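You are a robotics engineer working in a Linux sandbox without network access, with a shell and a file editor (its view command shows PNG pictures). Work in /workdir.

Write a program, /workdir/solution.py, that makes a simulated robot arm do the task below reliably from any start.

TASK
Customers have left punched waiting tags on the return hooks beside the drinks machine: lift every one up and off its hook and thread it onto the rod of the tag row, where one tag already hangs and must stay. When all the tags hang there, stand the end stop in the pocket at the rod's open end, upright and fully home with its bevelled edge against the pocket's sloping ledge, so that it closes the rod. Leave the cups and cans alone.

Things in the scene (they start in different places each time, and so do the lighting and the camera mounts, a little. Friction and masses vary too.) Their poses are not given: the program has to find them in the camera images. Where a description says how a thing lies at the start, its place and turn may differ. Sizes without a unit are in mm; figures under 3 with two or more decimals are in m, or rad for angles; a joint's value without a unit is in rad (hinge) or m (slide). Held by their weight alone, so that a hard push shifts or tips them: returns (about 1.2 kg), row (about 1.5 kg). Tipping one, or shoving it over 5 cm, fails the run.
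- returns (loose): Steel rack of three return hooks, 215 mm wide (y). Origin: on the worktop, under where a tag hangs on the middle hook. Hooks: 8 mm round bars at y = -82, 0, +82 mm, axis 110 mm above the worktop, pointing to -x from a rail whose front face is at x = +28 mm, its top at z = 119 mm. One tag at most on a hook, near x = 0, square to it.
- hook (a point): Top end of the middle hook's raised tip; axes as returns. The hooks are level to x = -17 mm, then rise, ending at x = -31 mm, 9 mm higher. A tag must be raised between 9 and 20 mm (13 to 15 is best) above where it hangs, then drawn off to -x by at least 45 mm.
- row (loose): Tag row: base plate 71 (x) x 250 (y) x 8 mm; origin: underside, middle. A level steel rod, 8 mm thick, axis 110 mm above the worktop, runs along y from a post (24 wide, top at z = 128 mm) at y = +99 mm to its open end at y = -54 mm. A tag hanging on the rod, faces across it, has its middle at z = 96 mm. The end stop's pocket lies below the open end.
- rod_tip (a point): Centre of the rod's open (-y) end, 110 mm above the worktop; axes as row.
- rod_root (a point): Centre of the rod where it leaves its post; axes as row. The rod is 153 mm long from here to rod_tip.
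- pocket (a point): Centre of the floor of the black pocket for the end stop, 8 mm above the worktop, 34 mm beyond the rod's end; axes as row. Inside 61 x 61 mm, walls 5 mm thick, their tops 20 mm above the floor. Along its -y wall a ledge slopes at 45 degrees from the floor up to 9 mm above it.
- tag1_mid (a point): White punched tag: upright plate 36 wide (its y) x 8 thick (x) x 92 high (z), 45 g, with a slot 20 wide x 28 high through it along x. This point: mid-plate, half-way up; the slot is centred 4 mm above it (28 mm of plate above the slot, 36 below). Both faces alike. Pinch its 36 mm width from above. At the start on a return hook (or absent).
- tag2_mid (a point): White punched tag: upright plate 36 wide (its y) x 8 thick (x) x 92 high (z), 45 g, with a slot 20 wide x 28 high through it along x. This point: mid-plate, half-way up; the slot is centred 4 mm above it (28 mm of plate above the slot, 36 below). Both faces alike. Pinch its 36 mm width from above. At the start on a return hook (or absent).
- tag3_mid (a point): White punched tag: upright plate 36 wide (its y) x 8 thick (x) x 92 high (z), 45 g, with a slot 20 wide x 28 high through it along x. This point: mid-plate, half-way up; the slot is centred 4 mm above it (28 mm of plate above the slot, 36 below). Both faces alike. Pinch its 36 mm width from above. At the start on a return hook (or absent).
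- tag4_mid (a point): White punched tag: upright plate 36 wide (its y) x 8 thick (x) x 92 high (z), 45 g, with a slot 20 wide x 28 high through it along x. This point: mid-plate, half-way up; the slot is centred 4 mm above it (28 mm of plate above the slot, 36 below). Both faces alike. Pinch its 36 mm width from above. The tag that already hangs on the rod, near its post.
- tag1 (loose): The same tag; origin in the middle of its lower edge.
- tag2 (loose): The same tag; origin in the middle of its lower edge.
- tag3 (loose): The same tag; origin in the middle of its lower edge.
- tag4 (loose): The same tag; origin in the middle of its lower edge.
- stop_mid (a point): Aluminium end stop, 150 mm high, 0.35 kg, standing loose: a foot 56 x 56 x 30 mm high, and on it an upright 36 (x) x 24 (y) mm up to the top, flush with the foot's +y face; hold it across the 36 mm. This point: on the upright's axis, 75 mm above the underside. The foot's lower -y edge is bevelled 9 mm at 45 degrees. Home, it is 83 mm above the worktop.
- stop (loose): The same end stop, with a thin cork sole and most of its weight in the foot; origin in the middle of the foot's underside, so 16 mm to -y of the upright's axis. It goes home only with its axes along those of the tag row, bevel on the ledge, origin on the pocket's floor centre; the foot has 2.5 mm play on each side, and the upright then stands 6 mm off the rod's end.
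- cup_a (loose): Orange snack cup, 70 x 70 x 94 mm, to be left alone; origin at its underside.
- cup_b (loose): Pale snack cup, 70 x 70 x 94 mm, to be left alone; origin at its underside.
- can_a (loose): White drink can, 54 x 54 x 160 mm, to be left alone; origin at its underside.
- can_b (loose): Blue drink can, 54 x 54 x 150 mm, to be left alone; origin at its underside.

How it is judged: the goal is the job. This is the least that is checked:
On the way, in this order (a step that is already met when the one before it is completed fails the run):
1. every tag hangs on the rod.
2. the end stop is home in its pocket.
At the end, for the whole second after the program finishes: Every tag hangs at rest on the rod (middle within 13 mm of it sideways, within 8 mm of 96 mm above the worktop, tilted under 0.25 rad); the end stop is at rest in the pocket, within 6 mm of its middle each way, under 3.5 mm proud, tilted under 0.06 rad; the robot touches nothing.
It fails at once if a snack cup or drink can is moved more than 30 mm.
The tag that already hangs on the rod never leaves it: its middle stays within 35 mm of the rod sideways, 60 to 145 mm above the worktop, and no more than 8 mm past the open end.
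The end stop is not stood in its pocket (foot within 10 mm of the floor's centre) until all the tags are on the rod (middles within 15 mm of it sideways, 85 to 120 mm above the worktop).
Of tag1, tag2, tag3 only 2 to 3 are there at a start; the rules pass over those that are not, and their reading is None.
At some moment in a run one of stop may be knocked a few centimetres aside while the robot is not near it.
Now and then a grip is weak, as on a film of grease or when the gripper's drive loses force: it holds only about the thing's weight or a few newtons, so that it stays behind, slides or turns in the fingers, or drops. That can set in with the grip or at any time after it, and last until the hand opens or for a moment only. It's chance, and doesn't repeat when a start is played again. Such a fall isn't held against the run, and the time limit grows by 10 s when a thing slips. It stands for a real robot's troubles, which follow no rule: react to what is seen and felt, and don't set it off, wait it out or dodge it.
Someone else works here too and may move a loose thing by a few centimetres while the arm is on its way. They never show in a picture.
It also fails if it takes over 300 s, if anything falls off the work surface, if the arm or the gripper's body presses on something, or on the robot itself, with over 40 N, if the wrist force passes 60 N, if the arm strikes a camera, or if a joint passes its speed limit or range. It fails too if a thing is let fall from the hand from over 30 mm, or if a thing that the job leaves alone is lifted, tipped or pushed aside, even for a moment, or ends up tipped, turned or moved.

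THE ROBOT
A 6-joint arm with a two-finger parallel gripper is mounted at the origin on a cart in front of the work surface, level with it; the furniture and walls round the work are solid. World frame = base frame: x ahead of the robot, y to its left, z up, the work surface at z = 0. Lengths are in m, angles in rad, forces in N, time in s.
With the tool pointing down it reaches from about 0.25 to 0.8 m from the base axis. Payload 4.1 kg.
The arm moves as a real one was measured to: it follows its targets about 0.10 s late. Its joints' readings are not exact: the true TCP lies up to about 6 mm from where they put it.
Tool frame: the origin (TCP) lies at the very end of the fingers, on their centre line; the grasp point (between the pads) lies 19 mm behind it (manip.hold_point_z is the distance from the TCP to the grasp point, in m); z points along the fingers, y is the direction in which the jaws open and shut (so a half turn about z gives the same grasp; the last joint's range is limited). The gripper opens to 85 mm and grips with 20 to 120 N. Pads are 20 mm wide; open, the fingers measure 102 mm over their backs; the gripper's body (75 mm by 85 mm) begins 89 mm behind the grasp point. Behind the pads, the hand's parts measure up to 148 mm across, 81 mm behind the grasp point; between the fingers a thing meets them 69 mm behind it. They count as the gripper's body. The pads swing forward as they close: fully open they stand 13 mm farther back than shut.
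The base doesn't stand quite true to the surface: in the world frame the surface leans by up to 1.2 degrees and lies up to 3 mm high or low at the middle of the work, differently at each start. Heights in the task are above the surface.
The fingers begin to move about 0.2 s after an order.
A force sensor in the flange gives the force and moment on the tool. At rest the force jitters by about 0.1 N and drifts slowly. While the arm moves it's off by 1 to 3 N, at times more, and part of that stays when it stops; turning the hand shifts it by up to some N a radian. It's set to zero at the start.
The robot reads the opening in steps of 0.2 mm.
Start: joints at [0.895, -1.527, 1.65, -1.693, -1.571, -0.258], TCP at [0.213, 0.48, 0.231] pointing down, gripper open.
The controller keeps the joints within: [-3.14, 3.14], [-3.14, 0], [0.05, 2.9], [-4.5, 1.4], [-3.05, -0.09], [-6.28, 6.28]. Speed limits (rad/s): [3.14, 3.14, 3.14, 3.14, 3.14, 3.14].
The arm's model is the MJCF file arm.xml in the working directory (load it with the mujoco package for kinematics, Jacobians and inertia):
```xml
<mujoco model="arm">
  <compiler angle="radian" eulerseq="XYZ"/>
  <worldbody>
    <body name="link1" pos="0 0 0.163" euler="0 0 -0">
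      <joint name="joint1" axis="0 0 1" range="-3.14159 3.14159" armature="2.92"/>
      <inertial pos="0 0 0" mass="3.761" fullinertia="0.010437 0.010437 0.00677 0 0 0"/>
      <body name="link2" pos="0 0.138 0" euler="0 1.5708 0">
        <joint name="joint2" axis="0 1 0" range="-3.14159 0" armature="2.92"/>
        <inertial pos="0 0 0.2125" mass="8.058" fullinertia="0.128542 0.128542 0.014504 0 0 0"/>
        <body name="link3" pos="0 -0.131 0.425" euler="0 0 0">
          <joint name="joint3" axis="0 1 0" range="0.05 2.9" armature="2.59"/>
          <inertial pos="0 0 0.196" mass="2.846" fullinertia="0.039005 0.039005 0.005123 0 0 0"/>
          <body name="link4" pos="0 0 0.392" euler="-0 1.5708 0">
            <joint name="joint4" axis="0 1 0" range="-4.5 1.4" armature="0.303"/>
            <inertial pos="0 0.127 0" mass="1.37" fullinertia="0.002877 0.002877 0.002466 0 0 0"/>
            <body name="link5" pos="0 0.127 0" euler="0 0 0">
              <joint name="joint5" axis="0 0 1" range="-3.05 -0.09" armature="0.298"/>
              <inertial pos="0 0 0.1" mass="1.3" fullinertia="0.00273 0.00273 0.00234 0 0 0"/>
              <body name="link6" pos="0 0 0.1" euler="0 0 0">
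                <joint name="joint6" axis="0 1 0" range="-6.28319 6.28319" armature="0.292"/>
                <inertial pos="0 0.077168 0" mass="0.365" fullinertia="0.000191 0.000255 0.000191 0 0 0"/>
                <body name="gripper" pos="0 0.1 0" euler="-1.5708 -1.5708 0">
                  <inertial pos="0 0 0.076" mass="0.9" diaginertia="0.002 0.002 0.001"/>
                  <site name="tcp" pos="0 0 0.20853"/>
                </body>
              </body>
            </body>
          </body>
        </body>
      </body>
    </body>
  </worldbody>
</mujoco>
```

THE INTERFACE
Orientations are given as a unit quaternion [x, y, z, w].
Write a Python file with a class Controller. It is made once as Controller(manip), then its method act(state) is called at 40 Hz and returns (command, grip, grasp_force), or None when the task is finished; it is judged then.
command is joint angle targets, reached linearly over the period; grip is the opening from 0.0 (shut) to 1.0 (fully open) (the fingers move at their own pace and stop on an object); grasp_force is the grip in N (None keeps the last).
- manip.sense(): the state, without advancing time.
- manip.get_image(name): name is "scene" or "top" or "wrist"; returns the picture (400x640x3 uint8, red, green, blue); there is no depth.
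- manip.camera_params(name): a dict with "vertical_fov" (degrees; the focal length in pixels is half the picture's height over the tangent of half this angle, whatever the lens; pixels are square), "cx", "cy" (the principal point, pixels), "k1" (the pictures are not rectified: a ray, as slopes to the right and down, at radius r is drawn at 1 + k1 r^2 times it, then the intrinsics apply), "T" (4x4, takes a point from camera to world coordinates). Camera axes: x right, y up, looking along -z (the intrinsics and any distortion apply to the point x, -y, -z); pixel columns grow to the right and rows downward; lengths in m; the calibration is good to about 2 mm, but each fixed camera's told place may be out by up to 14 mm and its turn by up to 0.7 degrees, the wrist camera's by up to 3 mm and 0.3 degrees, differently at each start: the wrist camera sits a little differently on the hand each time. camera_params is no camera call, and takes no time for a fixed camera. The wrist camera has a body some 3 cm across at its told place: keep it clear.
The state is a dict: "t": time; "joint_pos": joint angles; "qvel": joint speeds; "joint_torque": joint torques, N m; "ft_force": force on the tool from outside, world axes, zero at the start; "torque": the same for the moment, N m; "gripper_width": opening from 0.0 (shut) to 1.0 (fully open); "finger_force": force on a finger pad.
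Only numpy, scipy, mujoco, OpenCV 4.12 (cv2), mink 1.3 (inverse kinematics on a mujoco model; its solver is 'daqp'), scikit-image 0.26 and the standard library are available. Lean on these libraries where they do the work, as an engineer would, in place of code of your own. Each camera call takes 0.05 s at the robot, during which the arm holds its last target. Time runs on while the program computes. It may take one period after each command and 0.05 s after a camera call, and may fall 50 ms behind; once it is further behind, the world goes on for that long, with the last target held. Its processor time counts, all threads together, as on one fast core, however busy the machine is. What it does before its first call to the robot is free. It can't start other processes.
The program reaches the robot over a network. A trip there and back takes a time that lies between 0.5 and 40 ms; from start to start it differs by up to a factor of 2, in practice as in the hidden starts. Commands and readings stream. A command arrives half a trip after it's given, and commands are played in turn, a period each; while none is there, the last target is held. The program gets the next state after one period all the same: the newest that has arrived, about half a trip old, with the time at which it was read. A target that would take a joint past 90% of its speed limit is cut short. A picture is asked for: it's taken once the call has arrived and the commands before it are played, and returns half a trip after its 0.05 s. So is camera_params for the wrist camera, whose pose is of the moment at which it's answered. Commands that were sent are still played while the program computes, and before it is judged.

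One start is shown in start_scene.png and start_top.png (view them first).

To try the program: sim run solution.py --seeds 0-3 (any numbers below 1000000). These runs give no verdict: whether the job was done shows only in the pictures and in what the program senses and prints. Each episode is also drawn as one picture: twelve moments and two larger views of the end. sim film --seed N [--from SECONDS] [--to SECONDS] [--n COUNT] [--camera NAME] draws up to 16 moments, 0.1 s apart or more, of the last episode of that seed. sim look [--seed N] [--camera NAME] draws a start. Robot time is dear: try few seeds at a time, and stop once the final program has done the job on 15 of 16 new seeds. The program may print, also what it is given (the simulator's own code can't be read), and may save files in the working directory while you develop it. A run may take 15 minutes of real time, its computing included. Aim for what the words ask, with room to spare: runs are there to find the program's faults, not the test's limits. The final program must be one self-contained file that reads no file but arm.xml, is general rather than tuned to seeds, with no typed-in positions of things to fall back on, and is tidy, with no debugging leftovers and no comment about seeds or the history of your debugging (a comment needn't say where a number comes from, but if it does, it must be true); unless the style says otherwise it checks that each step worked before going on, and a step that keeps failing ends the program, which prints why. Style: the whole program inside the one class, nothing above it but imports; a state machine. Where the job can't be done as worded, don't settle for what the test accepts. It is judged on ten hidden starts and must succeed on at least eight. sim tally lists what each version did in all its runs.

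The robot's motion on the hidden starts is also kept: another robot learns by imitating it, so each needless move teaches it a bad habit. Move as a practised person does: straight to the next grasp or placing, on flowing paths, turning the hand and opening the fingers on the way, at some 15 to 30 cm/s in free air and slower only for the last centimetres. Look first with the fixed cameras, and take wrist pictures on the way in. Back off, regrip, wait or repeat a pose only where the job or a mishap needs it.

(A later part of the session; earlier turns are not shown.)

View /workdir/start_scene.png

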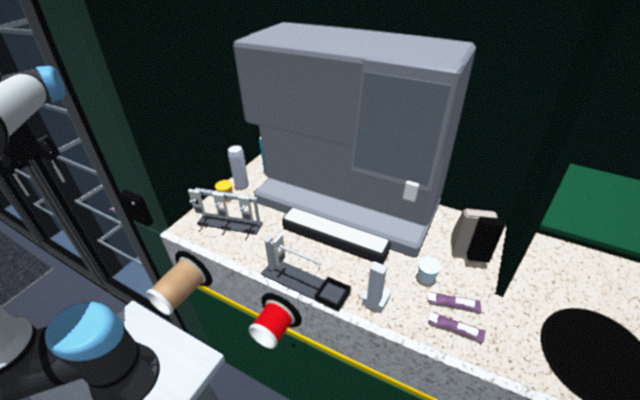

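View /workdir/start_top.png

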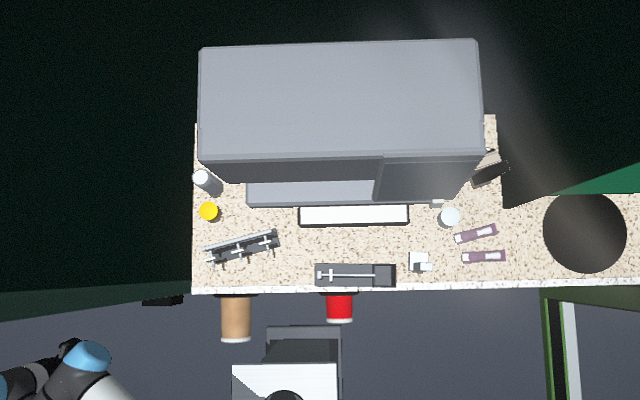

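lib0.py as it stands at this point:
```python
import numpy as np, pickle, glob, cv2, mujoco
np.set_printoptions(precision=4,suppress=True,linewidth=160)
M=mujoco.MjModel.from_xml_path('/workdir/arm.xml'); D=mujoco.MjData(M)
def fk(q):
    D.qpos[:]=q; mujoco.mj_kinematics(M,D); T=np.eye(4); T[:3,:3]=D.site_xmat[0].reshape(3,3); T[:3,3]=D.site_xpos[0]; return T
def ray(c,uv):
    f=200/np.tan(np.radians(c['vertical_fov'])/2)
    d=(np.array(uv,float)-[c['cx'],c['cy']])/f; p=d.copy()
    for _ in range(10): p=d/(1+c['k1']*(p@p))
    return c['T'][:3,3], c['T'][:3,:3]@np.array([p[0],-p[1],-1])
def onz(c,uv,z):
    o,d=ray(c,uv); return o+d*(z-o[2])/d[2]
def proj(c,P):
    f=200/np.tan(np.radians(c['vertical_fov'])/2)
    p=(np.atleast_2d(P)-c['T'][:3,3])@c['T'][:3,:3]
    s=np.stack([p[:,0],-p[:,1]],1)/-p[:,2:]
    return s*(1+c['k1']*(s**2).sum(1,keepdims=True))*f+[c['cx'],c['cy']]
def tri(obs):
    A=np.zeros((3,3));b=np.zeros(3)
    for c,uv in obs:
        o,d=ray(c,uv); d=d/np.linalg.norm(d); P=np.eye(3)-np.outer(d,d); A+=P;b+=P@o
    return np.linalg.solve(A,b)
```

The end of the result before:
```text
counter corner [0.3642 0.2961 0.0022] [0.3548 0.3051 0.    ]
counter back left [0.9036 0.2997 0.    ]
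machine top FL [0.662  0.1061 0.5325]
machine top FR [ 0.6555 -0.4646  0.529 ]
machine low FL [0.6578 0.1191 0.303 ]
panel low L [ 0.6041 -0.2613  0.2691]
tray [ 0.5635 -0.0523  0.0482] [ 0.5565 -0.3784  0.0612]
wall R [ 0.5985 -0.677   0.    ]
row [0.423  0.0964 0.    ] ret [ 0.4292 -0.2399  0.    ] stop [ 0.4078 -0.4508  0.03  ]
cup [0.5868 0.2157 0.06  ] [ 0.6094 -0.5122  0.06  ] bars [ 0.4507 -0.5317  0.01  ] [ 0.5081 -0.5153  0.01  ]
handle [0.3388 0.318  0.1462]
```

```bash
cd /workdir; cat > probe1.py <<'E'
import numpy as np, pickle, os, time, mujoco, mink
from scipy.spatial.transform import Rotation as R
class Controller:
    def __init__(s, manip):
        s.m=manip
        s.model=mujoco.MjModel.from_xml_path('arm.xml'); s.cfg=mink.Configuration(s.model)
        s.task=mink.FrameTask('tcp','site',1.0,0.3)
        s.d={'shots':[],'log':[]}
        for c in ['scene','top']: s.d[c]=(manip.get_image(c), manip.camera_params(c))
        s.st=manip.sense(); s.cfg.update(s.st['joint_pos'])
        T=s.cfg.get_transform_frame_to_world('tcp','site').as_matrix()
        s.p=np.r_[T[:3,3],np.arctan2(T[1,0],T[0,0])]; s.g=1.0
        s.gen=s.run()
    def ik(s):
        T=np.eye(4);T[:3,3]=s.p[:3];T[:3,:3]=R.from_euler('ZX',[s.p[3],np.pi]).as_matrix()
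        s.task.set_target(mink.SE3.from_matrix(T))
        for _ in range(2): s.cfg.integrate_inplace(mink.solve_ik(s.cfg,[s.task],1.0,'daqp',damping=1e-8),1.0)
        return s.cfg.q.copy()
    def move(s,p,T,shots=()):
        a=s.p.copy();p=np.array(p,float);n=int(T*40)
        for i in range(1,n+1):
            u=i/n; s.p=a+(p-a)*(10*u**3-15*u**4+6*u**5)
            if i in shots: s.shot('moving')
            yield
    def wait(s,T):
        for _ in range(int(T*40)): yield
    def shot(s,name):
        a=s.m.sense(); im=s.m.get_image('wrist'); b=s.m.sense(); c=s.m.camera_params('wrist'); e=s.m.sense()
        s.d['shots'].append(dict(name=name,im=im,cam=c,a=a,b=b,e=e,p=s.p.copy()))
        print(name,a['t'],b['t'],e['t'])
    def run(s):
        s.shot('start')
        yield from s.move([.25,.2,.23,1.57],1.4)
        for p in [[.43,.08,.2,1.57],[.43,-.02,.18,1.57],[.42,.08,.19,3.14],[.42,-.21,.19,3.14],[.43,-.21,.2,1.57],[.43,-.32,.18,1.57],[.43,-.44,.2,1.57],[.42,-.44,.2,3.14],[.42,-.44,.2,4.4]]:
            yield from s.move(p,1.3,(40,) if p[1]==-.21 else ())
            yield from s.wait(.35); s.shot('still')
        yield from s.move([.3,-.3,.25,3.14],1.3)
        for g in [.75,.6,.42,0]:
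            s.g=g; yield from s.wait(.7); s.shot('g')
        n=len([f for f in os.listdir('/workdir/data') if f.startswith('p1_')])
        pickle.dump(s.d,open('/workdir/data/p1_%d_%d.pkl'%(n,os.getpid()),'wb'))
    def act(s,st):
        s.st=st
        try: next(s.gen)
        except StopIteration: return None
        q=s.ik(); s.d['log'].append((st,q,s.p.copy(),s.g))
        return q,s.g,40
E
time sim run probe1.py --seeds 0-1; ls data pics
```

```text
seed 0: ran (23.67 s)
  peaks (forces smoothed over 0.04 s; joint_speed as a share of its limit): {'wrist_N': 3.05, 'joint_speed': 0.71}
  printed:
    start 0.15 0.2333 0.2667
    still 3.3167 3.4 3.4333
    still 5.0833 5.1667 5.2
    still 6.85 6.9333 6.9667
    moving 7.9417 8.025 8.0583
    still 8.7333 8.8167 8.85
    moving 9.825 9.9083 9.9417
    still 10.6167 10.7 10.7333
    still 12.3833 12.4667 12.4917
    still 14.1417 14.225 14.2583
    still 15.9083 15.9917 16.025
    still 17.675 17.7583 17.7917
    g 19.7917 19.875 19.9083
    g 20.6083 20.6917 20.725
    g 21.425 21.5083 21.5417
    g 22.2417 22.325 22.3583
seed 1: ran (23.61 s)
  peaks (forces smoothed over 0.04 s; joint_speed as a share of its limit): {'wrist_N': 3.05, 'joint_speed': 0.71}
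  printed:
    start 0.1417 0.225 0.2583
    still 3.3083 3.3917 3.4167
    still 5.0667 5.15 5.1833
    still 6.8333 6.9167 6.9417
    moving 7.9167 8.0 8.0333
    still 8.7083 8.7917 8.8167
    moving 9.7917 9.875 9.9083
    still 10.5833 10.6667 10.6917
    still 12.3417 12.425 12.4583
    still 14.1083 14.1917 14.2167
    still 15.8667 15.95 15.9833
    still 17.6333 17.7167 17.7417
    g 19.7417 19.825 19.8583
    g 20.5583 20.6333 20.6667
    g 21.3667 21.45 21.4833
    g 22.1833 22.2583 22.2917
seed 0 drawn, picture: /workdir/pics/film_4_0.png
seed 1 drawn, picture: /workdir/pics/film_4_1.png
2 run
data:
p0_0_921.pkl
p0_1_922.pkl
p1_0_1222.pkl
p1_1_1223.pkl

pics:
film_4_0.png
film_4_1.png
look_1.png
look_10.png
look_11.png
look_12.png
look_13.png
look_14.png
look_15.png
look_16.png
look_17.png
look_18.png
look_19.png
look_2.png
look_3.png
look_4.png
look_5.png
look_6.png
look_7.png
look_8.png
look_9.png

real	0m31.584s
user	0m0.020s
sys	0m0.008s
```

```bash
cd /workdir; python3 -c "
from lib0 import *
for k,f in enumerate(sorted(glob.glob('data/p1*'))):
    d=pickle.load(open(f,'rb')); ims=[s['im'][:,:,::-1] for s in d['shots'][1:]]
    cv2.imwrite(f'a{k}.png',np.vstack([np.hstack(ims[i:i+3]) for i in range(0,15,3)]))
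"
```

View /workdir/a0.png

View /workdir/a1.png

View /workdir/pics/film_4_0.png

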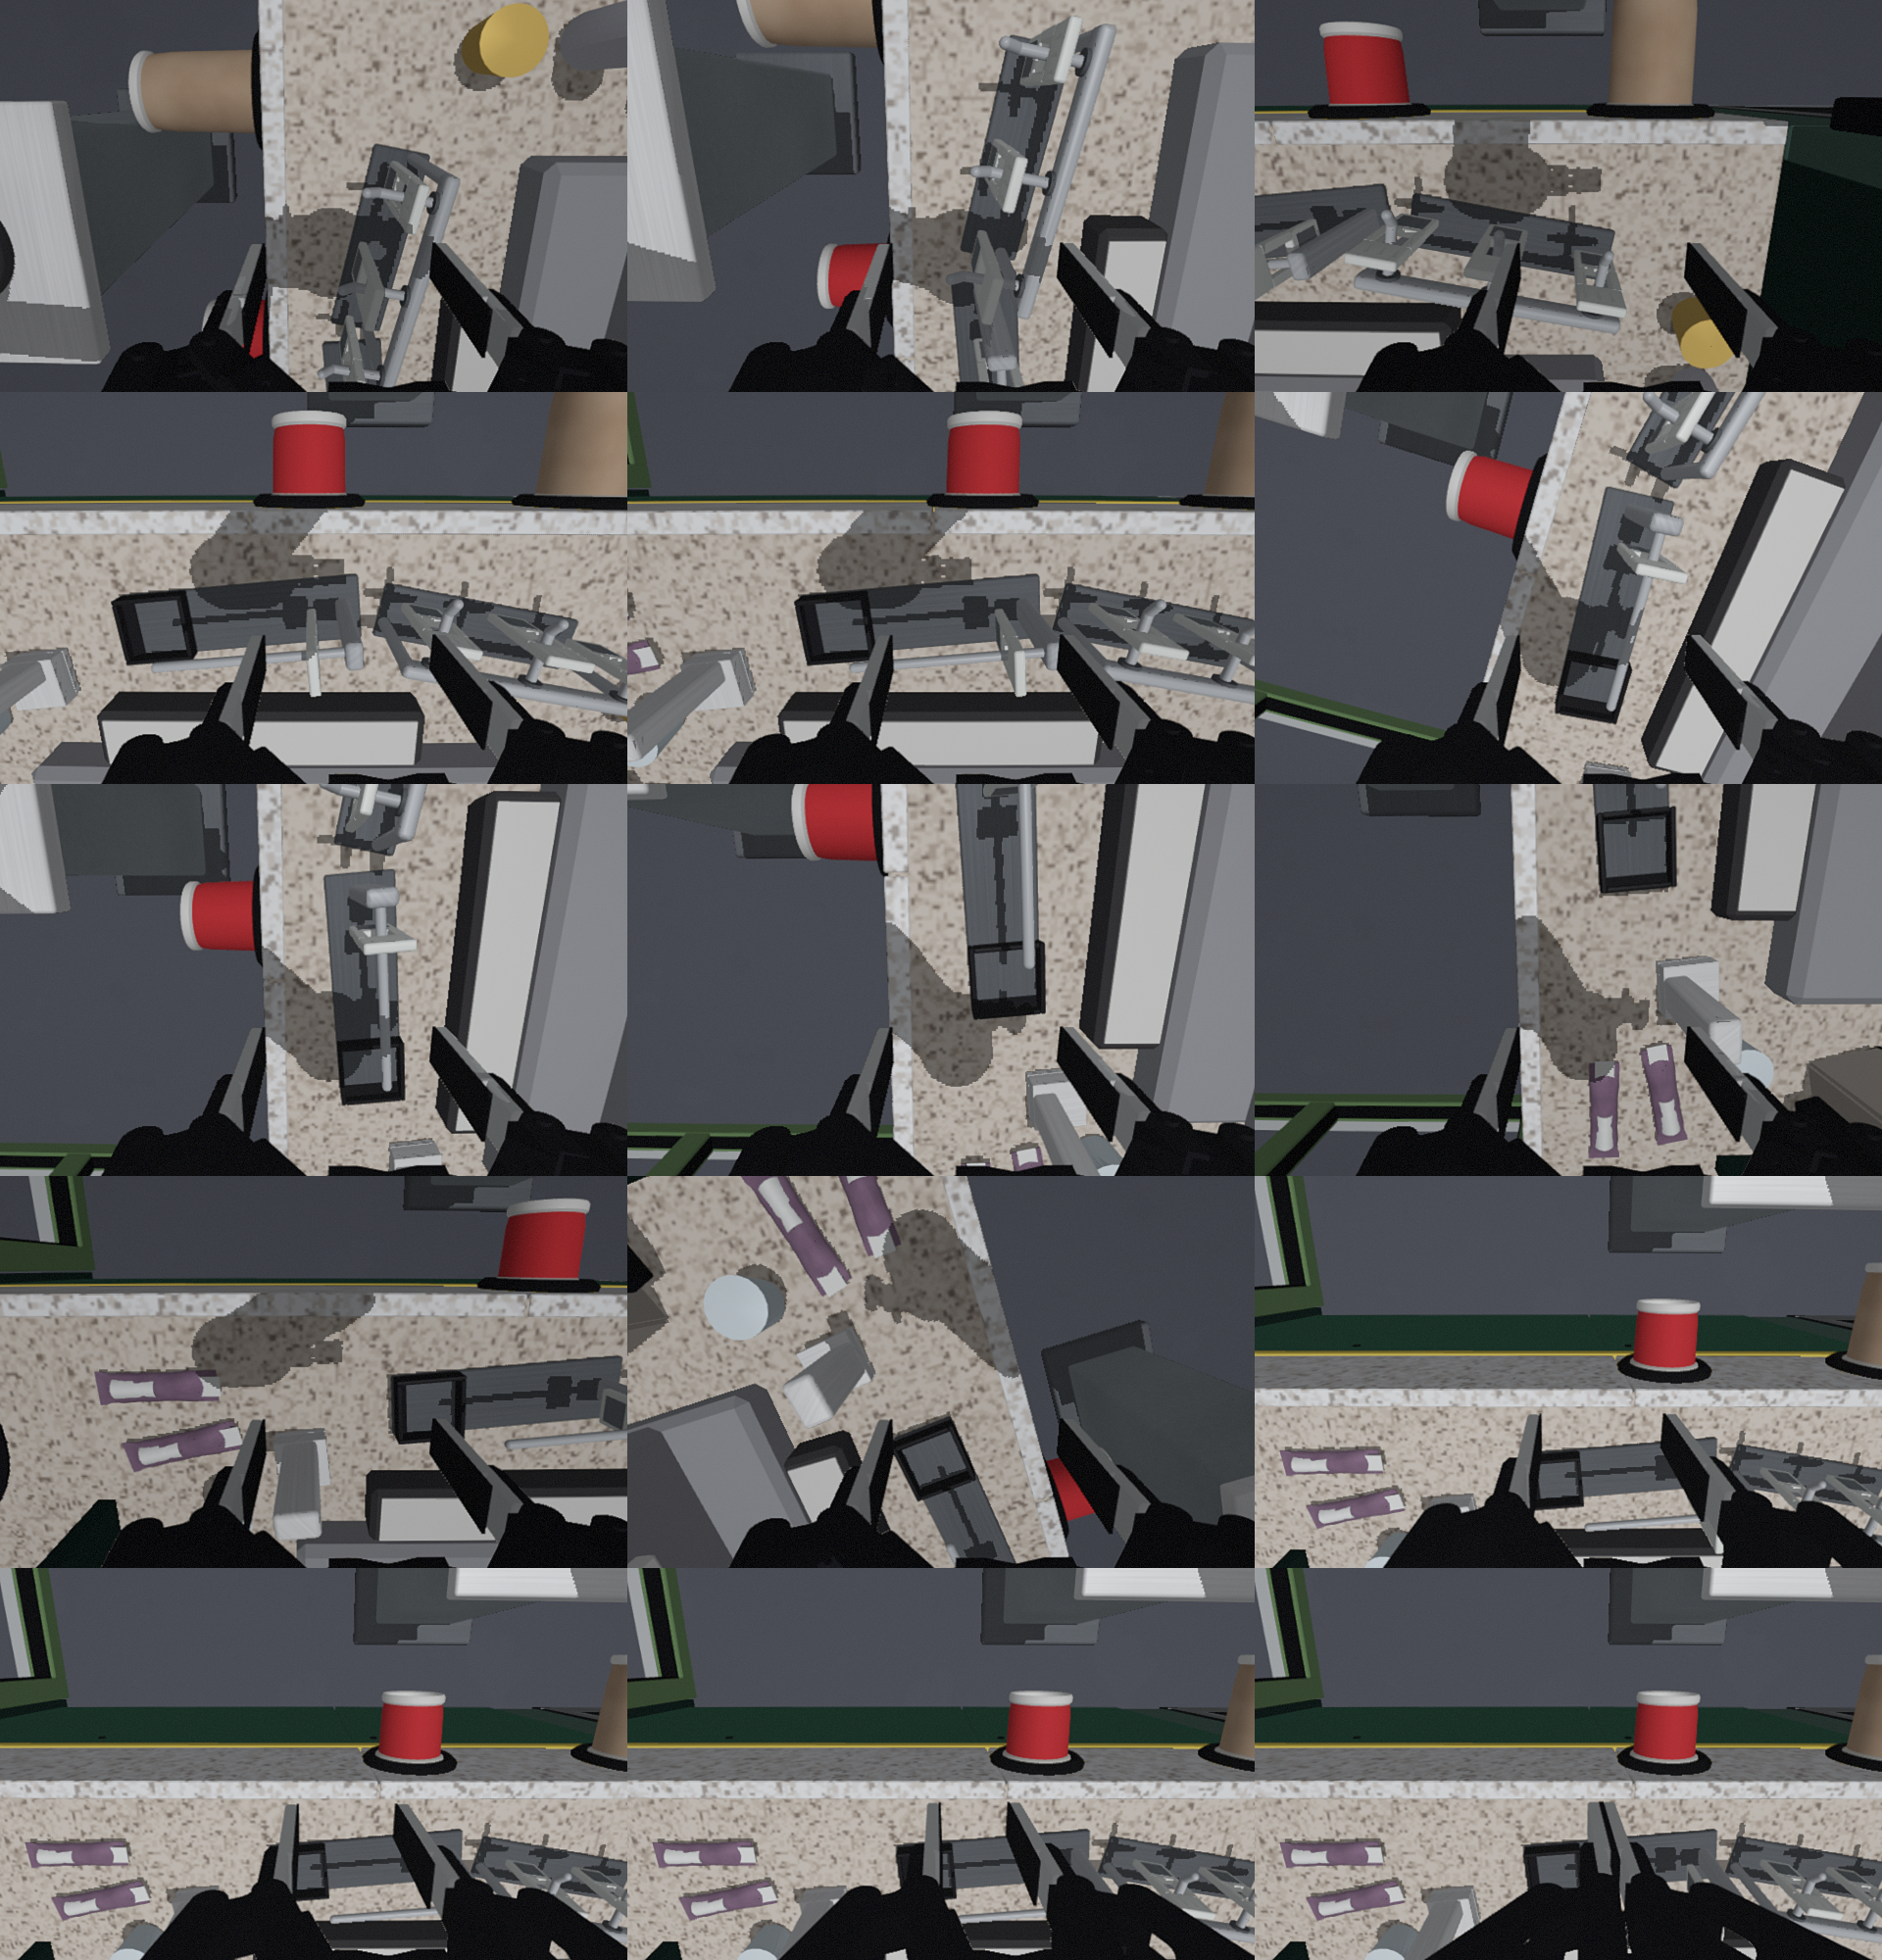

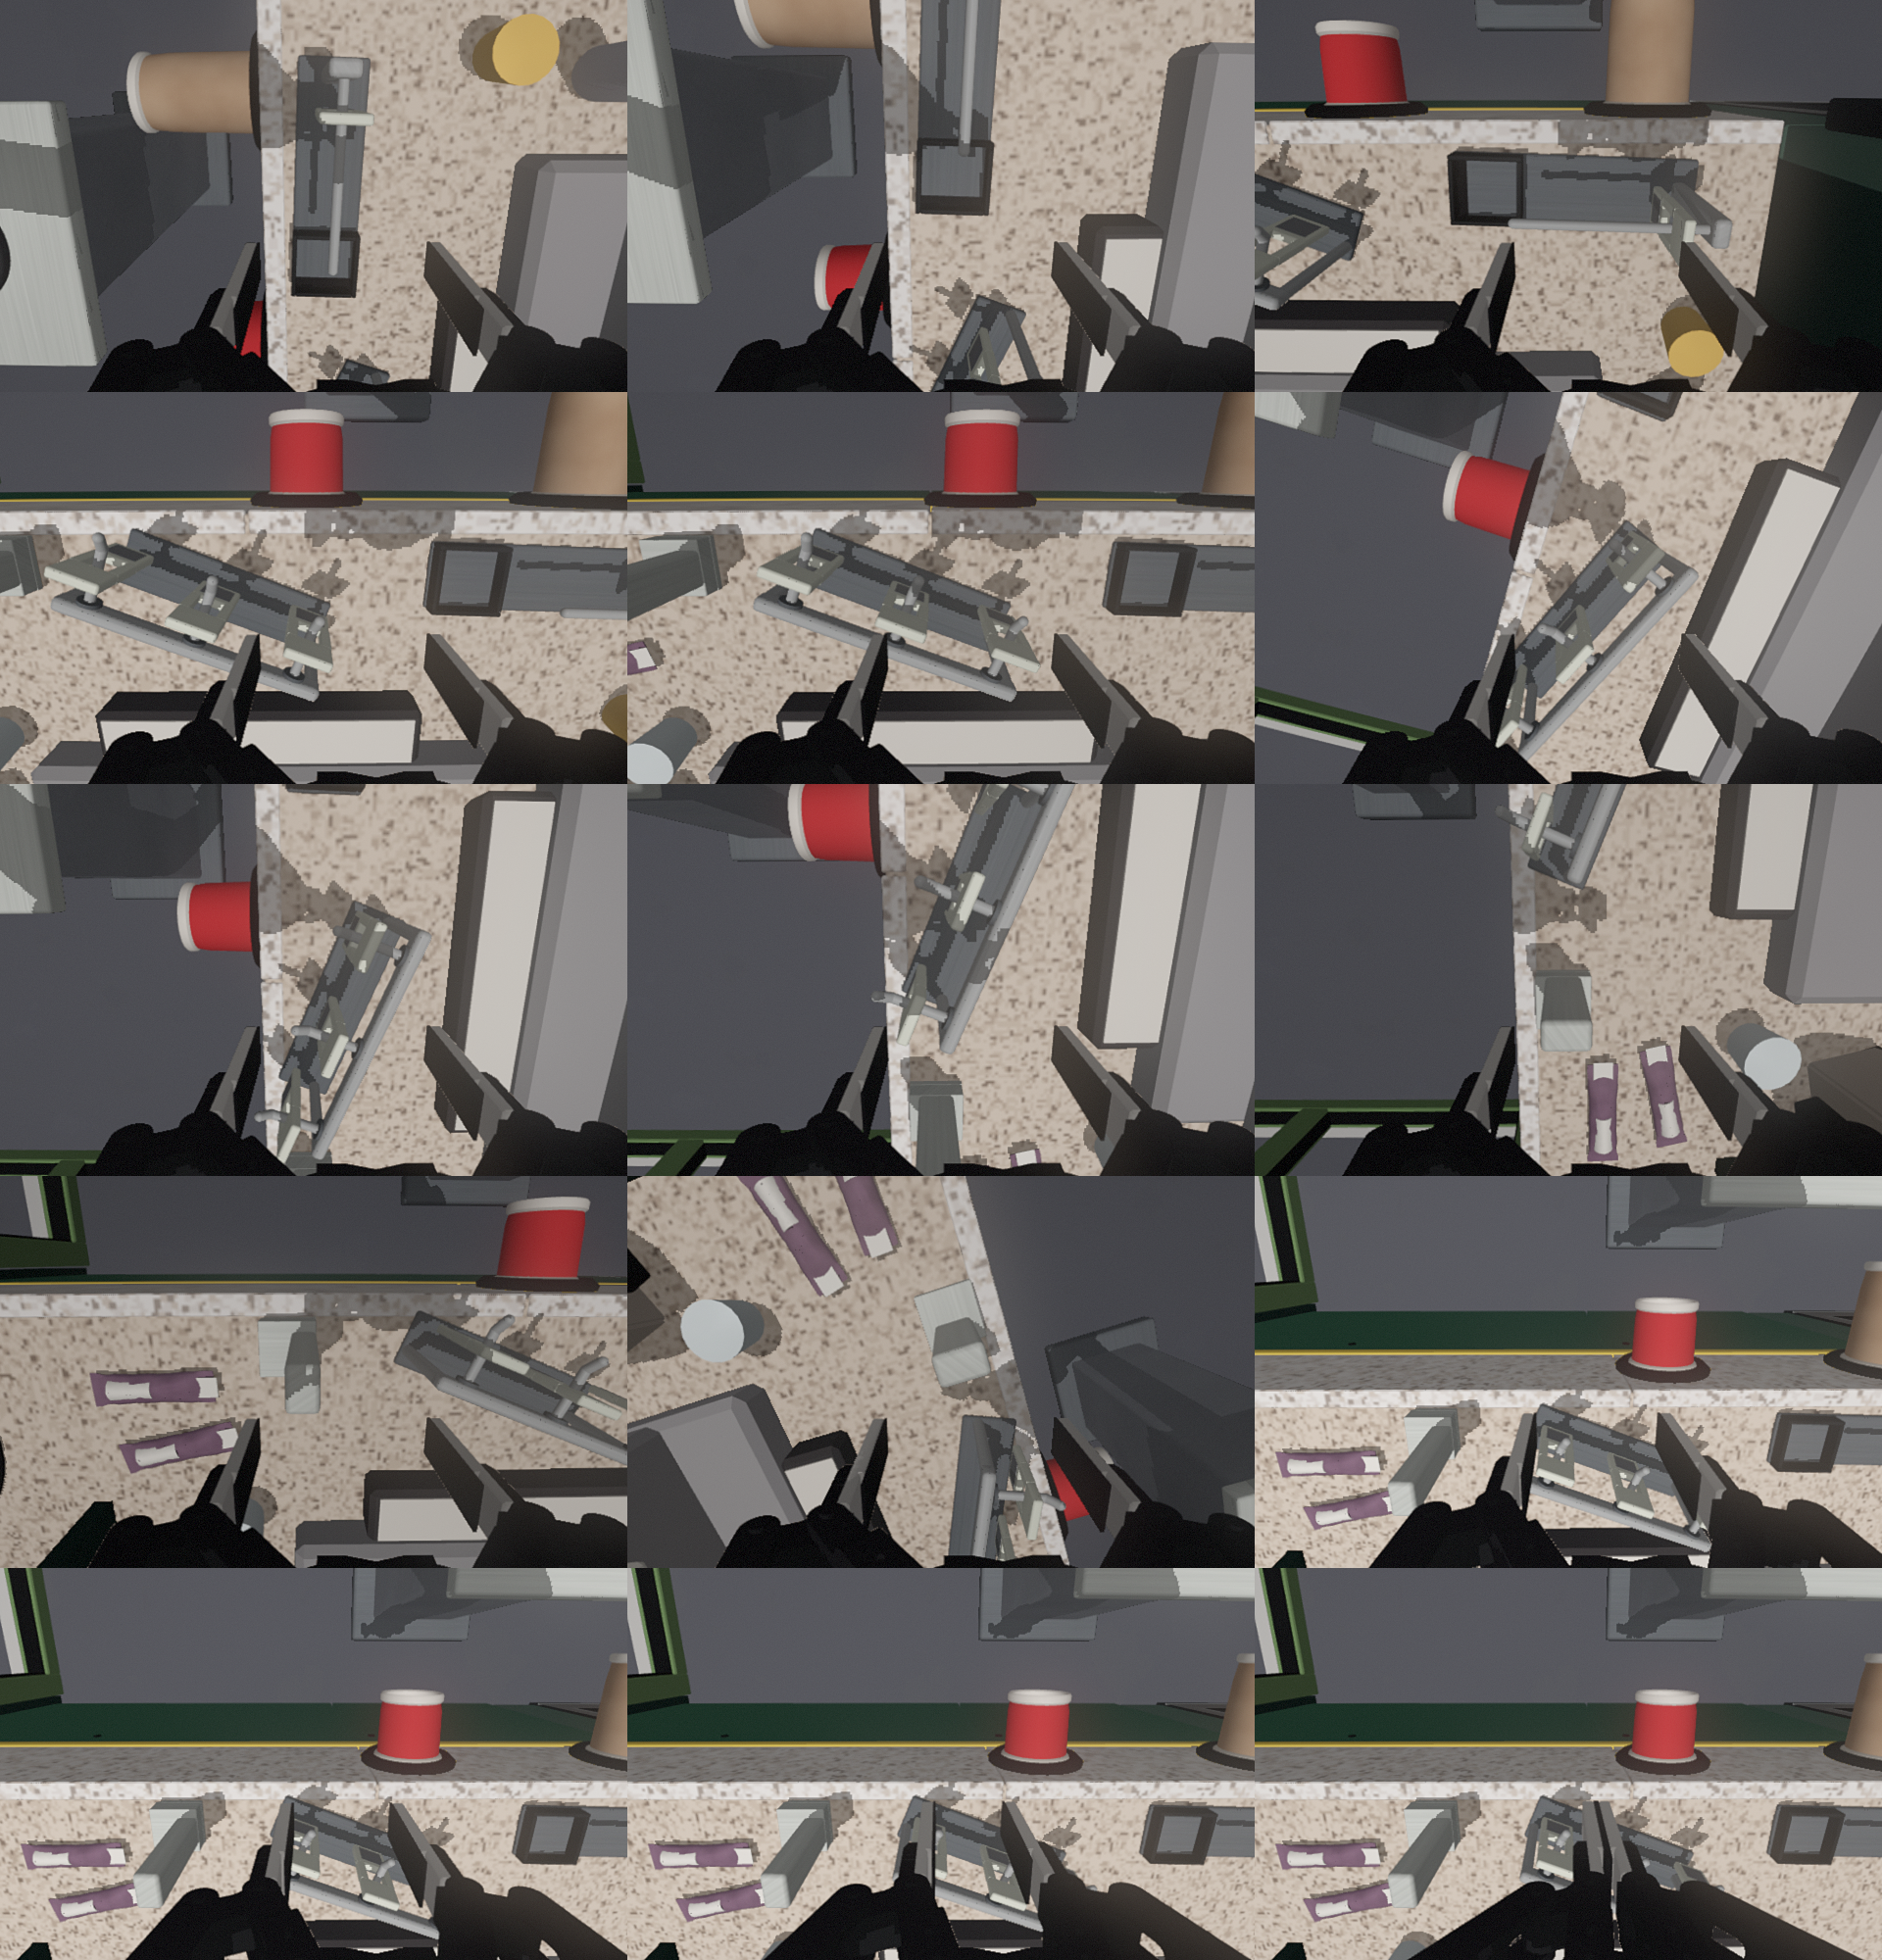

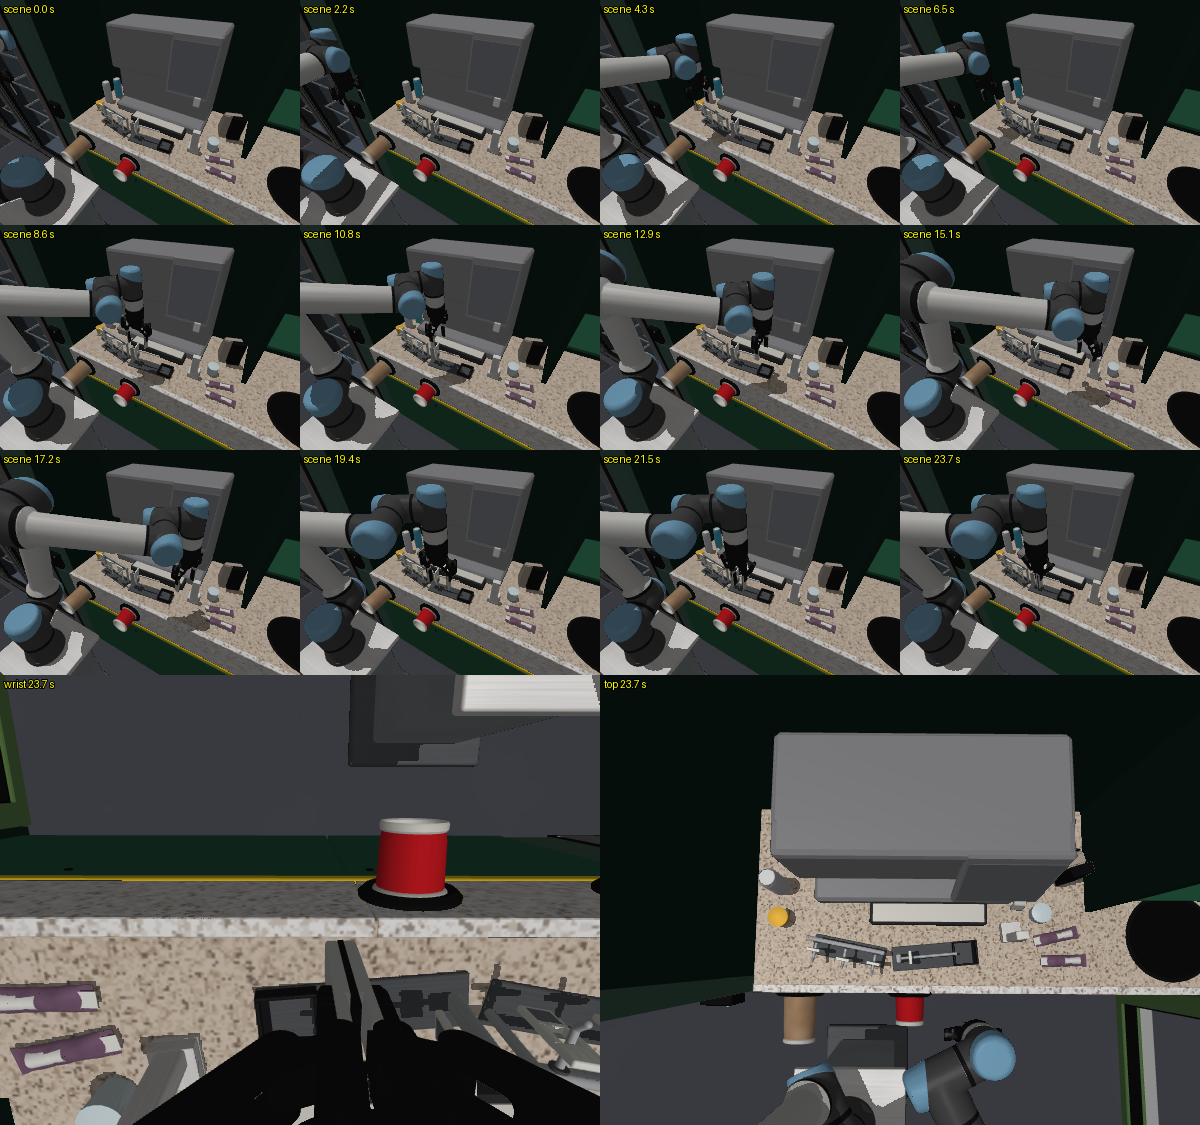

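```bash
cd /workdir; python3 -c "
from lib0 import *
ds=[pickle.load(open(f,'rb')) for f in sorted(glob.glob('data/p1*'))]
def cr(k,i,x0,y0,w=300,h=300,z=3): return cv2.resize(ds[k]['shots'][i]['im'][y0:y0+h,x0:x0+w,::-1],None,fx=z,fy=z,interpolation=cv2.INTER_CUBIC)
cv2.imwrite('a0.png',np.vstack([np.hstack([cr(0,2,250,0),cr(1,5,110,100)]),np.hstack([cr(0,7,220,50),cr(1,10,230,100)])]))
cv2.imwrite('a1.png',np.vstack([np.hstack([cr(0,11,80,100,200,200,4.5),cr(0,9,330,130,200,200,4.5)]),np.hstack([cr(0,8,290,100,200,200,4.5),cr(1,9,230,130,200,200,4.5)])]))
"
```

View /workdir/a0.png

View /workdir/a1.png

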